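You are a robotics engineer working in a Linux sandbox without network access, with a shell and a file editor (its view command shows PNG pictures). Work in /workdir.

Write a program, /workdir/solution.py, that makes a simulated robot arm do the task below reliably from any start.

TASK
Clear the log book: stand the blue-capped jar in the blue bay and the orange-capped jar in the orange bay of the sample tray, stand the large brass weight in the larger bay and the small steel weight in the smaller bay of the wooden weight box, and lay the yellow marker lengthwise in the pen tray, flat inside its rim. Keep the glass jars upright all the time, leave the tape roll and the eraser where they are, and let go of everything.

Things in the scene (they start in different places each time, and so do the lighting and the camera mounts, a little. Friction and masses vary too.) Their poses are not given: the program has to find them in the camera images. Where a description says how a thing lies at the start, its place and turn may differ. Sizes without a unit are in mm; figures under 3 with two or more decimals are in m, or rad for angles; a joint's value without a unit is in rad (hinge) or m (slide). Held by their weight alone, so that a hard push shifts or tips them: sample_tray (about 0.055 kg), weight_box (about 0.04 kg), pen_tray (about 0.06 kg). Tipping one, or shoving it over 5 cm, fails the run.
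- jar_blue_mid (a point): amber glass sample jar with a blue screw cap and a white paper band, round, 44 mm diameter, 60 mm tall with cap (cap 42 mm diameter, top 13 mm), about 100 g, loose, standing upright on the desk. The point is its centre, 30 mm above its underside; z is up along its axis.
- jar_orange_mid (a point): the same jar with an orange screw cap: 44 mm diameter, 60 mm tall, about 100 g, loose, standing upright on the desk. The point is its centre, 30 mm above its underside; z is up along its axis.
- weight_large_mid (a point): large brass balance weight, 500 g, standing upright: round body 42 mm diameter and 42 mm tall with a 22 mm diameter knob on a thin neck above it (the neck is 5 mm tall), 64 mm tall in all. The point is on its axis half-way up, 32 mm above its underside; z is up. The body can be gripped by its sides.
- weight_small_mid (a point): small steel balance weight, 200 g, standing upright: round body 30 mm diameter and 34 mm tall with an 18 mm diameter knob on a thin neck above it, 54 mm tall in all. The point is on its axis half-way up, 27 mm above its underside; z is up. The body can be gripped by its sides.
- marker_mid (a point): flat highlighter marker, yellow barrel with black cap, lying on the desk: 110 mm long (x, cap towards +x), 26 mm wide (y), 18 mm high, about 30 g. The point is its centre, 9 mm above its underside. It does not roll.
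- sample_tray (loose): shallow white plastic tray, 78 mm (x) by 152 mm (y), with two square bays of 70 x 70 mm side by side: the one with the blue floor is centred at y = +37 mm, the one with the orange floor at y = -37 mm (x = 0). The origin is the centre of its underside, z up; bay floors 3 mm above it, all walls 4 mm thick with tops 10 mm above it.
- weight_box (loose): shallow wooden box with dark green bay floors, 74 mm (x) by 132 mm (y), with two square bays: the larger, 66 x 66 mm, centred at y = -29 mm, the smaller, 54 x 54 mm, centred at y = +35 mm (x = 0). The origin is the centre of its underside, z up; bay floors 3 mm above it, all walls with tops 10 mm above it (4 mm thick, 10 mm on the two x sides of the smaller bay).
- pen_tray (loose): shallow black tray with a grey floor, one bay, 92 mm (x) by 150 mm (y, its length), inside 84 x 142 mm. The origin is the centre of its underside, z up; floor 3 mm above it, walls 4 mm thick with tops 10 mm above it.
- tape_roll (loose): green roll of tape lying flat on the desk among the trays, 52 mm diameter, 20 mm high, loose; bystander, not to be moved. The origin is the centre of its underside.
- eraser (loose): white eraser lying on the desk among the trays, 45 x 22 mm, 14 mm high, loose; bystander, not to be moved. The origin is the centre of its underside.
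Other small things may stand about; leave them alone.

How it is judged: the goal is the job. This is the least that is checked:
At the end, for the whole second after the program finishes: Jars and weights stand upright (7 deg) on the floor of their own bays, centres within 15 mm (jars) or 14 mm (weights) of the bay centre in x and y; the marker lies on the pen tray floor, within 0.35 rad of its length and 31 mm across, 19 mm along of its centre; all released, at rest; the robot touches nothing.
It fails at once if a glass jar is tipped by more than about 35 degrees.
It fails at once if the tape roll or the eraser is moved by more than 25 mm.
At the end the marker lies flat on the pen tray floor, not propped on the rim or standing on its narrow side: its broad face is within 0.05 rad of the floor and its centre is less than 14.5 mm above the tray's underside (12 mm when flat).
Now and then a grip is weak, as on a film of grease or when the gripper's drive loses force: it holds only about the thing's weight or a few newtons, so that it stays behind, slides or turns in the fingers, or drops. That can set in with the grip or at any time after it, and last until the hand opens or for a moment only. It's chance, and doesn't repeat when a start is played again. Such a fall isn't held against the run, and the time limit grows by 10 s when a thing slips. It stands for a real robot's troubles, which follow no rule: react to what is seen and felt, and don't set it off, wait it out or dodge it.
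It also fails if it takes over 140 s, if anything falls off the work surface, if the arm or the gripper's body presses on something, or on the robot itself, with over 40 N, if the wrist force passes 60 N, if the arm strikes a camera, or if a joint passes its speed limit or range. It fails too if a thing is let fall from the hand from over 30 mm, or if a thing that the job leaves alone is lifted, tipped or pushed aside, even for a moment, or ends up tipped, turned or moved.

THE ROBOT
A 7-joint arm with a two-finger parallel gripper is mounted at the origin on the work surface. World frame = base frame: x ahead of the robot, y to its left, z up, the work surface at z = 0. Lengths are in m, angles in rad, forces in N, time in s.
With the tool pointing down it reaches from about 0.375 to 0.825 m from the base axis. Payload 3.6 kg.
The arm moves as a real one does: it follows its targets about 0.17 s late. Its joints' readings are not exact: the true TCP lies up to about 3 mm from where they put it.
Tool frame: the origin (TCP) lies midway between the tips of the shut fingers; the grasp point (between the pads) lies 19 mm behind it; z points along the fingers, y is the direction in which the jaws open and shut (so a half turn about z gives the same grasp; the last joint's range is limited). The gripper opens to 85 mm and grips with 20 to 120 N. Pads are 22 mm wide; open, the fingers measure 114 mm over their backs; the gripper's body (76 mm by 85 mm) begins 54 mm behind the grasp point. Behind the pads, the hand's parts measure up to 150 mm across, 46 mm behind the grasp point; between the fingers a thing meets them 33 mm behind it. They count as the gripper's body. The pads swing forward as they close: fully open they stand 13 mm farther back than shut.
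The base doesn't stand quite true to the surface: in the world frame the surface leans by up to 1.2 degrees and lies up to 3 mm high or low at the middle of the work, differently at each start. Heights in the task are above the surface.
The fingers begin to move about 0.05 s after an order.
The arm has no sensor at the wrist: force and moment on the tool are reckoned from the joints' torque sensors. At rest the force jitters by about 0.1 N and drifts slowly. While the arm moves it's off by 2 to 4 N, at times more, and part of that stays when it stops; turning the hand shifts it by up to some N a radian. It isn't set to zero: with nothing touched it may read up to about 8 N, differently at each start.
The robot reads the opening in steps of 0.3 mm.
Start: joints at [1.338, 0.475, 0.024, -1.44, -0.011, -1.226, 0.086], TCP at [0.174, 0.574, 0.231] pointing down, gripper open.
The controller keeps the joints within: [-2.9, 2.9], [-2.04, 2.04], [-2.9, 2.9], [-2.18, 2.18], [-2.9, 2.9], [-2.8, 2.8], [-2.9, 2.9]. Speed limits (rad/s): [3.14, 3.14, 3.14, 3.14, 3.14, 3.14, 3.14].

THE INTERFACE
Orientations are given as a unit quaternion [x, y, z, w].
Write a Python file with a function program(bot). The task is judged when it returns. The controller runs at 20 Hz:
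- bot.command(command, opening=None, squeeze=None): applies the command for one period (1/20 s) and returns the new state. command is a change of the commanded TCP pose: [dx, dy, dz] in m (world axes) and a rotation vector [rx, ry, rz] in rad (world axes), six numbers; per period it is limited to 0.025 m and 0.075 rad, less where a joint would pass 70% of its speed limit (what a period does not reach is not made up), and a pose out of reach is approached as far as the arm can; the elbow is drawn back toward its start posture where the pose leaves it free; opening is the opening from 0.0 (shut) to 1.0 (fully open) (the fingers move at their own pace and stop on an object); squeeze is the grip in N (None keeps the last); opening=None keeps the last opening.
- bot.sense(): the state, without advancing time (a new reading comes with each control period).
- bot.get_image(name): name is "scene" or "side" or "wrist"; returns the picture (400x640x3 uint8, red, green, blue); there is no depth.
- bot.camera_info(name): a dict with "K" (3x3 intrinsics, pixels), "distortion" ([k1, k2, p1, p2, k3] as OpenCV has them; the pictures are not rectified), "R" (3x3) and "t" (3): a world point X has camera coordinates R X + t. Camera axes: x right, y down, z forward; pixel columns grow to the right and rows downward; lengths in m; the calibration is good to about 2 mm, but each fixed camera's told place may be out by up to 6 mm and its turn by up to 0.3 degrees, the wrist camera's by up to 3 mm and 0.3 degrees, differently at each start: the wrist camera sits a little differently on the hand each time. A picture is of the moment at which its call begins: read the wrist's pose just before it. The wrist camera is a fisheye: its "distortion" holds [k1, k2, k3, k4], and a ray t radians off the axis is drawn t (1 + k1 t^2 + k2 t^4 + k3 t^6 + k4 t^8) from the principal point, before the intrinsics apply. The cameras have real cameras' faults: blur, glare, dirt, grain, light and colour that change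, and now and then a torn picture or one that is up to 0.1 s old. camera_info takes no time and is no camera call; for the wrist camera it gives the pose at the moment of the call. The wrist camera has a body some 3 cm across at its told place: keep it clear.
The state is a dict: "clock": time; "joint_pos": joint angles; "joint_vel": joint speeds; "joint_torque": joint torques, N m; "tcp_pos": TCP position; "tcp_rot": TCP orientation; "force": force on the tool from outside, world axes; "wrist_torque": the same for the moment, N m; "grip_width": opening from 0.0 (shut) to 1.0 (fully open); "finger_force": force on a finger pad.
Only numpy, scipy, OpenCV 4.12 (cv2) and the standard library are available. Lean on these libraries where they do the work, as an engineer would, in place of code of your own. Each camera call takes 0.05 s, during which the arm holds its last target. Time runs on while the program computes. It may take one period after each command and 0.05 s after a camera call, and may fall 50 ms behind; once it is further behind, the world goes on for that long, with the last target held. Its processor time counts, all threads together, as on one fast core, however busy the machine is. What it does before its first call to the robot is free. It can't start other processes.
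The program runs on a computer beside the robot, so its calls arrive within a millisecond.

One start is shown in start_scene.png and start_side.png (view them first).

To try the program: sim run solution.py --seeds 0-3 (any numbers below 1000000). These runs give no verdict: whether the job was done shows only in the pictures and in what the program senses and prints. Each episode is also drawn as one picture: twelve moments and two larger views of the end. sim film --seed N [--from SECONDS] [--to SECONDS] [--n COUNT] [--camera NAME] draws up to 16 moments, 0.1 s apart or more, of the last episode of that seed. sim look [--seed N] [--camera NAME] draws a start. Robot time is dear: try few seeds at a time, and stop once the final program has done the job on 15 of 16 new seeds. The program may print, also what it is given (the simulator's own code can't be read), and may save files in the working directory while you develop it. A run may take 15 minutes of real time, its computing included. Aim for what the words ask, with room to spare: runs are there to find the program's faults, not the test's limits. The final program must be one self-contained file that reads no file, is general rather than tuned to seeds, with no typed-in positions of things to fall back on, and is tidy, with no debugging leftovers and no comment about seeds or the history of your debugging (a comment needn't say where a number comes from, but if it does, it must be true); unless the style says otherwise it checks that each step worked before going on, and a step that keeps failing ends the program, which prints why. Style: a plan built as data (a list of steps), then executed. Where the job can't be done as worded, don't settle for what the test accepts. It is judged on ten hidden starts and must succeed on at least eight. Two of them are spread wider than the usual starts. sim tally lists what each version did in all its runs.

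View /workdir/start_scene.png

View /workdir/start_side.png

```bash
cd /workdir; ls -la; sim --help; nproc; python3 -c "import cv2,scipy,sys;print(cv2.__version__,scipy.__version__,sys.version)"
```

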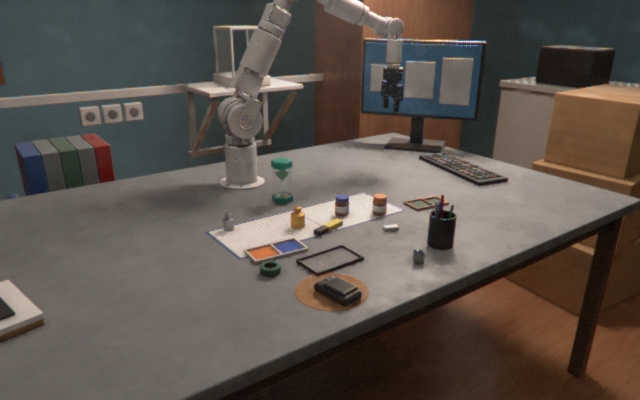

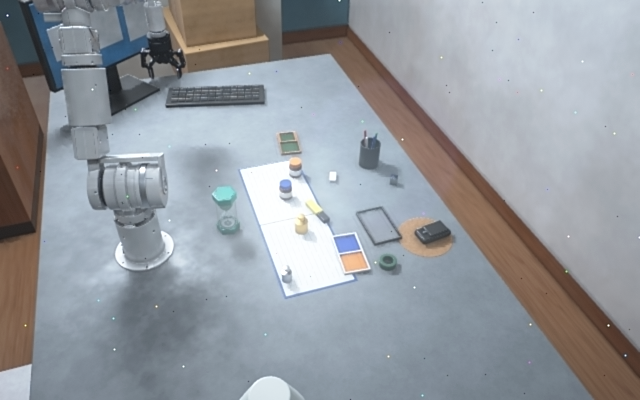

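```text
total 628
drwxr-xr-x  3 agent agent   4096 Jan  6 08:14 .
drwxr-xr-x 23 root  root    4096 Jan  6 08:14 ..
drwxr-xr-x  2 agent agent   4096 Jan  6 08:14 pics
-rw-r--r--  1 agent agent 339053 Jan  1  1970 start_scene.png
-rw-r--r--  1 agent agent 286751 Jan  1  1970 start_side.png
usage: sim [-h] {run,look,film,tally} ...

positional arguments:
  {run,look,film,tally}

options:
  -h, --help            show this help message and exit
4
4.12.0 1.16.1 3.13.15 (main, Aug  5 2026, 12:25:43) [GCC 15.3.0]
```

```bash
cd /workdir; for c in run look film tally; do sim $c --help; done; ls pics; for s in 1 2 3; do sim look --seed $s; done; sim look --seed 0 --camera wrist
```

```text
usage: sim run [-h] [--seeds SEEDS] [--film] program

positional arguments:
  program

options:
  -h, --help     show this help message and exit
  --seeds SEEDS
  --film
usage: sim look [-h] [--seed SEED] [--camera CAMERA]

options:
  -h, --help       show this help message and exit
  --seed SEED
  --camera CAMERA
usage: sim film [-h] [--seed SEED] [--from START] [--to STOP] [--n N]
                [--camera CAMERA]

options:
  -h, --help       show this help message and exit
  --seed SEED
  --from START
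  --to STOP
  --n N
  --camera CAMERA
usage: sim tally [-h] [program]

positional arguments:
  program

options:
  -h, --help  show this help message and exit
picture: /workdir/pics/look_1.png
picture: /workdir/pics/look_2.png
picture: /workdir/pics/look_3.png
picture: /workdir/pics/look_4.png
```

View /workdir/pics/look_1.png

View /workdir/pics/look_2.png

View /workdir/pics/look_3.png

View /workdir/pics/look_4.png

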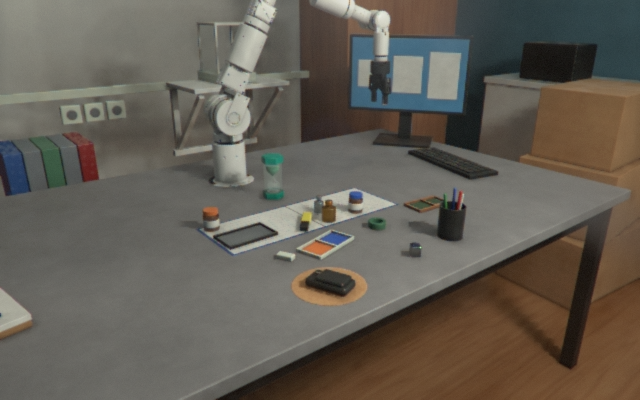

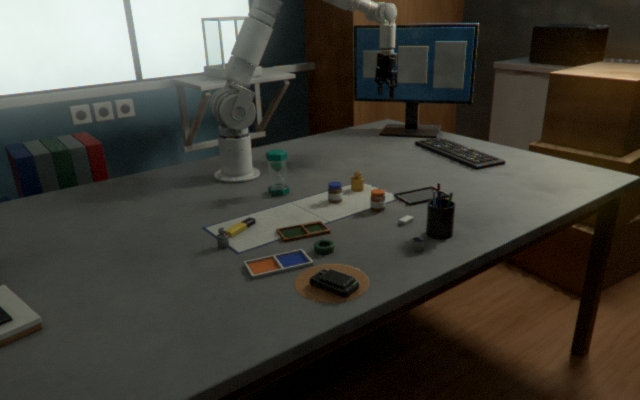

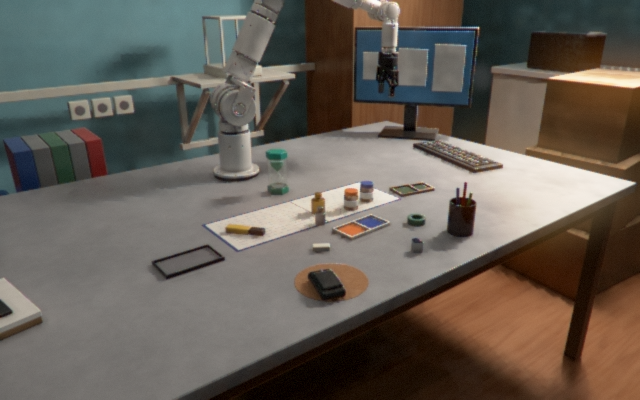

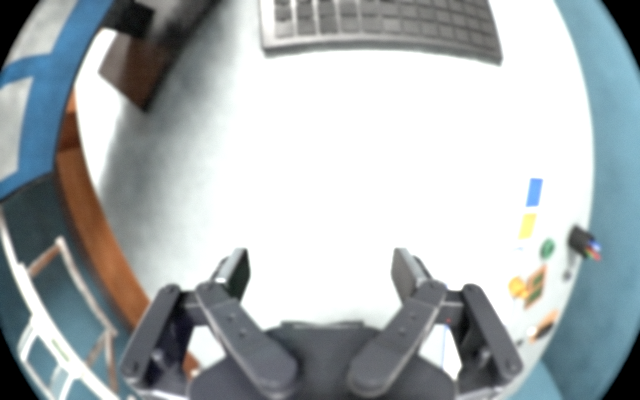

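```bash
cd /workdir; mkdir -p data; cat > probe0.py <<'E'
import numpy as np
from scipy.spatial.transform import Rotation as Rot
np.set_printoptions(precision=4,suppress=True)
def program(bot):
    s=bot.sense(); print(s); print([a for a in dir(bot) if not a.startswith('_')])
    for n in ('scene','side','wrist'):
        c=bot.camera_info(n); print(n,c); R=np.array(c['R']);t=np.array(c['t']); print('pos',-R.T@t)
    Rt=Rot.from_quat(s['tcp_rot']).as_matrix(); print(Rt)
    print('cam in tool',Rt.T@(-R.T@t-s['tcp_pos']),Rt.T@R.T)
E
sim run probe0.py --seeds 0
```

```text
seed 0: ran (1.3 s)
  peaks (forces smoothed over 0.04 s; joint_speed as a share of its limit): {'wrist_N': 0.02, 'joint_speed': 0.0}
  printed:
    {'clock': 0.0, 'joint_pos': array([ 1.3366,  0.4755,  0.0265, -1.4438, -0.0082, -1.224 ,  0.0843]), 'joint_vel': array([-0.0017, -0.0011, -0.0016,  0.    ,  0.0012,  0.003 ,  0.0001]), 'joint_torque': array([  0.8435, -50.9214,  -1.9872,  13.8109,  -0.8132,  -0.6885,
            -0.1368]), 'tcp_pos': array([0.1718, 0.5739, 0.2296]), 'tcp_rot': array([ 0.8024,  0.5968, -0.0021, -0.0011]), 'force': array([ 2.0076,  2.2117, -3.5996]), 'wrist_torque': array([ 0.2776, -0.4903, -0.1472]), 'finger_force': 0.0, 'grip_width': 1.0002810304449647}
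    ['Unreachable', 'camera_info', 'command', 'get_image', 'sense']
    scene {'K': array([[507.7778,   0.    , 325.9444],
           [  0.    , 507.7778, 210.8333],
           [  0.    ,   0.    ,   1.    ]]), 'distortion': array([-0.0038,  0.    ,  0.    ,  0.    ,  0.    ]), 'R': array([[ 0.613 ,  0.79  ,  0.0117],
           [ 0.3084, -0.2256, -0.9241],
           [-0.7274,  0.5701, -0.382 ]]), 't': array([-0.3383, -0.1201,  1.8574])}
    pos [ 1.5955 -0.8187  0.6024]
    side {'K': array([[537.64,   0.  , 319.5 ],
           [  0.  , 537.64, 199.5 ],
           [  0.  ,   0.  ,   1.  ]]), 'distortion': array([0., 0., 0., 0., 0.]), 'R': array([[ 0.937 , -0.3494,  0.0016],
           [-0.2248, -0.6063, -0.7628],
           [ 0.2675,  0.7144, -0.6466]]), 't': array([-0.5274,  0.1593,  1.5543])}
    pos [ 0.1141 -1.1981  1.1274]
    wrist {'K': array([[255.4286,   0.    , 319.5   ],
           [  0.    , 256.2857, 199.5   ],
           [  0.    ,   0.    ,   1.    ]]), 'distortion': array([-0.0314, -0.0143,  0.    ,  0.    ]), 'R': array([[ 0.9577, -0.2877, -0.005 ],
           [-0.2729, -0.9137,  0.301 ],
           [-0.0911, -0.2869, -0.9536]]), 't': array([0.0007, 0.5332, 0.5582])}
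    pos [0.1957 0.6476 0.3718]
    [[ 0.2876  0.9577 -0.0047]
     [ 0.9577 -0.2876 -0.0006]
     [-0.0019 -0.0043 -1.    ]]
    cam in tool [ 0.0772  0.0011 -0.1423] [[-0.     -0.9542 -0.2992]
     [ 1.      0.0002 -0.0007]
     [ 0.0007 -0.2992  0.9542]]
1 run
```

```bash
cd /workdir; cat > probe1.py <<'E'
import numpy as np, pickle, os, time
from scipy.spatial.transform import Rotation as Rot
np.set_printoptions(precision=4,suppress=True)
def down(yaw): return Rot.from_euler('z',yaw)*Rot.from_euler('x',np.pi)
def program(bot):
    s=bot.sense(); st={'p':np.array(s['tcp_pos']),'r':Rot.from_quat(s['tcp_rot'])}
    out=[];log=[]
    def snap(n):
        s=bot.sense();c=bot.camera_info(n);out.append((n,c,bot.get_image(n),s))
    def move(p,yaw,v=0.3):
        p=np.array(p);d=p-st['p'];rv=(down(yaw)*st['r'].inv()).as_rotvec()
        n=int(max(np.linalg.norm(d)/v,np.linalg.norm(rv)/0.85,0.4)*20)+1
        u=np.diff((1-np.cos(np.linspace(0,np.pi,n+1)))/2)
        for k in u: log.append(bot.command(np.r_[d*k,rv*k]))
        st['p']=p;st['r']=down(yaw)
        for i in range(9): s=bot.command(np.zeros(6));log.append(s)
        print(s['clock'],s['tcp_pos']-p,(Rot.from_quat(s['tcp_rot'])*st['r'].inv()).as_rotvec(),s['force'],s['joint_pos'])
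    snap('scene');snap('side');snap('scene');snap('side')
    for p in [(0.46,0.32,0.26),(0.48,0.11,0.26),(0.48,-0.11,0.26),(0.46,-0.32,0.26),(0.58,-0.18,0.22),(0.58,0.18,0.22)]:
        move(p,0);snap('wrist')
    k=len(os.listdir('/workdir/data'))
    pickle.dump((out,log),open(f'/workdir/data/s_{time.time():.3f}_{os.getpid()}.pkl','wb'))
E
sim run probe1.py --seeds 0-5; ls data
```

```text
seed 0: ran (10.2 s)
  peaks (forces smoothed over 0.04 s; joint_speed as a share of its limit): {'wrist_N': 3.42, 'joint_speed': 0.29}
  printed:
    2.2 [0.0016 0.0019 0.0007] [-0.005  -0.0008 -0.0004] [ 6.8004 -2.6279 -5.1912] [ 0.8583  0.4408 -0.2458 -1.449   0.1043 -1.2673  0.6046]
    3.45 [0.0017 0.0009 0.0016] [-0.0045 -0.001   0.0003] [ 6.9711 -2.81   -4.1739] [ 0.5202  0.3053 -0.2562 -1.6391  0.0767 -1.2078  0.2482]
    4.7 [0.0021 0.0012 0.0016] [-0.0037 -0.0031 -0.0004] [ 5.0472 -2.9854 -4.6273] [ 0.0805  0.3056 -0.2682 -1.6401  0.0822 -1.2036 -0.2043]
    5.95 [0.0026 0.001  0.001 ] [-0.0036 -0.0009 -0.0005] [ 5.8433 -2.9802 -4.4658] [-0.3775  0.4271 -0.21   -1.4623  0.0882 -1.2589 -0.5952]
    7.1 [0.0019 0.001  0.0022] [-0.0046 -0.0023 -0.0015] [ 3.8301 -2.7027 -4.2312] [-0.1678  0.5174 -0.0839 -1.4074  0.0401 -1.2152 -0.2527]
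    8.85 [ 0.002  -0.0002  0.0017] [-0.0044 -0.0022 -0.0028] [ 6.129  -4.2627 -3.9895] [ 0.3617  0.4995  0.024  -1.4279 -0.0174 -1.214   0.392 ]
seed 1: ran (10.2 s)
  peaks (forces smoothed over 0.04 s; joint_speed as a share of its limit): {'wrist_N': 2.65, 'joint_speed': 0.29}
  printed:
    2.2 [ 0.0028  0.0017 -0.0003] [-0.0055  0.0016  0.0011] [-5.3001 -4.4729 -1.5724] [ 0.8553  0.4445 -0.2453 -1.446   0.106  -1.2689  0.6002]
    3.45 [ 0.0045 -0.0012  0.0004] [-0.0043  0.0003 -0.003 ] [-4.5956 -1.2259 -0.3085] [ 0.5112  0.3111 -0.2539 -1.6345  0.078  -1.2079  0.2446]
    4.7 [ 0.0041 -0.0012  0.0004] [-0.0033  0.0002 -0.0045] [-6.7788 -1.8669 -1.5902] [ 0.0713  0.3125 -0.2635 -1.6338  0.0823 -1.2062 -0.2045]
    5.95 [ 0.0044 -0.0007 -0.0002] [-0.0022  0.0028 -0.0037] [-5.7792 -1.5295 -0.5838] [-0.383   0.4338 -0.2043 -1.4549  0.0861 -1.2631 -0.591 ]
    7.1 [ 0.0041 -0.0003  0.0009] [-0.0042  0.0013 -0.0033] [-4.4469 -2.665  -0.1398] [-0.1715  0.5245 -0.0802 -1.3987  0.0381 -1.2202 -0.2504]
    8.85 [ 0.0042 -0.0018  0.0004] [-0.0047  0.0006 -0.0047] [-5.7743 -3.5537 -0.3815] [ 0.3569  0.505   0.0252 -1.422  -0.0174 -1.217   0.3902]
seed 2: ran (10.2 s)
  peaks (forces smoothed over 0.04 s; joint_speed as a share of its limit): {'wrist_N': 2.95, 'joint_speed': 0.3}
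  printed:
    2.2 [0.0013 0.0018 0.0027] [-0.0052 -0.0041 -0.0001] [-2.7412 -3.021  -3.8811] [ 0.8611  0.4375 -0.247  -1.4492  0.1018 -1.2678  0.6065]
    3.45 [0.0011 0.0011 0.0039] [-0.0042 -0.0046  0.0012] [-0.6208 -2.1475 -3.0824] [ 0.5237  0.3007 -0.2582 -1.6395  0.0753 -1.2085  0.2493]
    4.7 [0.0016 0.0018 0.0038] [-0.0035 -0.0066  0.0012] [-0.0633 -1.6065 -1.7137] [ 0.0838  0.3012 -0.271  -1.6402  0.0827 -1.2045 -0.2054]
    5.95 [0.0025 0.0021 0.0032] [-0.0031 -0.0041  0.0023] [-3.1293 -1.8703 -2.4564] [-0.375   0.4234 -0.2126 -1.462   0.0908 -1.2607 -0.5985]
    7.1 [0.0014 0.0012 0.0044] [-0.0044 -0.0061 -0.0006] [-2.3658 -2.8479 -2.82  ] [-0.167   0.5129 -0.0856 -1.4088  0.0418 -1.2147 -0.2549]
    8.85 [ 0.0015 -0.0001  0.0039] [-0.0042 -0.0057 -0.002 ] [-1.3395 -4.4388 -3.98  ] [ 0.3632  0.495   0.0232 -1.4295 -0.0182 -1.2135  0.3924]
seed 3: ran (10.2 s)
  peaks (forces smoothed over 0.04 s; joint_speed as a share of its limit): {'wrist_N': 3.68, 'joint_speed': 0.3}
  printed:
    2.2 [-0.0001  0.0017  0.0025] [-0.0025 -0.0039 -0.0005] [ 0.3865 -2.6558 -0.3638] [ 0.862   0.4343 -0.2473 -1.4541  0.1037 -1.2647  0.6066]
    3.45 [-0.0006  0.0012  0.0037] [-0.0014 -0.0045  0.0012] [ 1.5989 -0.6946  0.078 ] [ 0.5245  0.2975 -0.2591 -1.6439  0.0777 -1.2067  0.2481]
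    4.7 [-0.0004  0.0015  0.0037] [-0.0005 -0.0064  0.0004] [-1.0735 -0.5725  1.3003] [ 0.0827  0.2985 -0.2726 -1.644   0.0855 -1.2044 -0.2086]
    5.95 [0.0006 0.002  0.0031] [-0.0006 -0.0045  0.0022] [ 2.0511 -0.7814 -0.0674] [-0.3766  0.4215 -0.2144 -1.4652  0.0936 -1.2606 -0.6028]
    7.1 [-0.0005  0.0016  0.0042] [-0.0015 -0.0056  0.0001] [-0.961  -2.8341  0.8686] [-0.1677  0.5102 -0.0865 -1.4134  0.0449 -1.2141 -0.2584]
    8.85 [-0.0003  0.0002  0.0037] [-0.0014 -0.0055 -0.0015] [ 0.6772 -2.025  -1.1528] [ 0.3632  0.4916  0.0234 -1.4351 -0.0154 -1.2104  0.391 ]
seed 4: ran (10.2 s)
  peaks (forces smoothed over 0.04 s; joint_speed as a share of its limit): {'wrist_N': 2.64, 'joint_speed': 0.29}
  printed:
    2.2 [ 0.0039  0.0001 -0.0004] [-0.0054  0.0012 -0.0027] [-4.3911  2.5028 -0.3681] [ 0.852   0.4444 -0.2455 -1.4464  0.1058 -1.2684  0.6007]
    3.45 [ 0.0045 -0.0014  0.0004] [-0.0043 -0.     -0.0036] [-2.4032  3.9186  0.0427] [ 0.5112  0.3107 -0.2541 -1.635   0.0778 -1.2074  0.245 ]
    4.7 [ 0.0037 -0.0008  0.0003] [-0.0031  0.0008 -0.004 ] [-3.3289  4.3673 -0.6268] [ 0.0723  0.312  -0.2638 -1.6345  0.0824 -1.2066 -0.2043]
    5.95 [ 0.005  -0.001  -0.0002] [-0.0036  0.0003 -0.0036] [-4.0491  5.0866 -1.07  ] [-0.3826  0.4333 -0.2047 -1.4556  0.0864 -1.2601 -0.5911]
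    7.1 [ 0.0045 -0.0002  0.0009] [-0.0046 -0.0009 -0.0033] [-2.9001  2.2318  0.1604] [-0.1711  0.524  -0.0804 -1.3996  0.0383 -1.2177 -0.2503]
    8.85 [ 0.0044 -0.0013  0.0004] [-0.0042 -0.0009 -0.0045] [-3.2069  1.5426 -1.5946] [ 0.3576  0.5047  0.0251 -1.4226 -0.0174 -1.2152  0.3905]
seed 5: ran (10.2 s)
  peaks (forces smoothed over 0.04 s; joint_speed as a share of its limit): {'wrist_N': 3.0, 'joint_speed': 0.29}
  printed:
    2.2 [0.001  0.0029 0.0007] [-0.0051 -0.0008  0.0017] [ 2.5278 -4.6631 -1.621 ] [ 0.8605  0.441  -0.2458 -1.4486  0.1043 -1.2676  0.6046]
    3.45 [0.0017 0.0015 0.0016] [-0.0045 -0.0009  0.0012] [ 2.7228 -4.5448 -1.571 ] [ 0.5211  0.3056 -0.2561 -1.6387  0.0767 -1.208   0.2483]
    4.7 [0.0026 0.0022 0.0016] [-0.0037 -0.0031  0.0012] [ 3.5748 -5.0755  1.0825] [ 0.0822  0.306  -0.268  -1.6396  0.0822 -1.2037 -0.2039]
    5.95 [0.0032 0.0023 0.001 ] [-0.0028  0.0004  0.0016] [ 3.0545 -5.3148 -0.3899] [-0.3752  0.4275 -0.2097 -1.4617  0.0881 -1.2606 -0.5946]
    7.1 [0.0023 0.0008 0.0022] [-0.0047 -0.0028 -0.002 ] [ 2.3706 -5.3392 -0.4773] [-0.168   0.5178 -0.0837 -1.4067  0.04   -1.215  -0.2522]
    8.85 [ 0.0022 -0.0004  0.0017] [-0.0044 -0.0021 -0.0033] [ 3.7872 -5.2663 -0.0693] [ 0.3613  0.4999  0.024  -1.4273 -0.0175 -1.2143  0.3922]
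seed 0 drawn, picture: /workdir/pics/film_7_0.png
seed 1 drawn, picture: /workdir/pics/film_7_1.png
seed 2 drawn, picture: /workdir/pics/film_7_2.png
seed 3 drawn, picture: /workdir/pics/film_7_3.png
seed 4 drawn, picture: /workdir/pics/film_7_4.png
seed 5 drawn, picture: /workdir/pics/film_7_5.png
6 run
s_1799223438.518_1156.pkl
s_1799223438.551_1153.pkl
s_1799223438.626_1155.pkl
s_1799223439.140_1157.pkl
s_1799223457.256_3406.pkl
s_1799223457.656_3403.pkl
```

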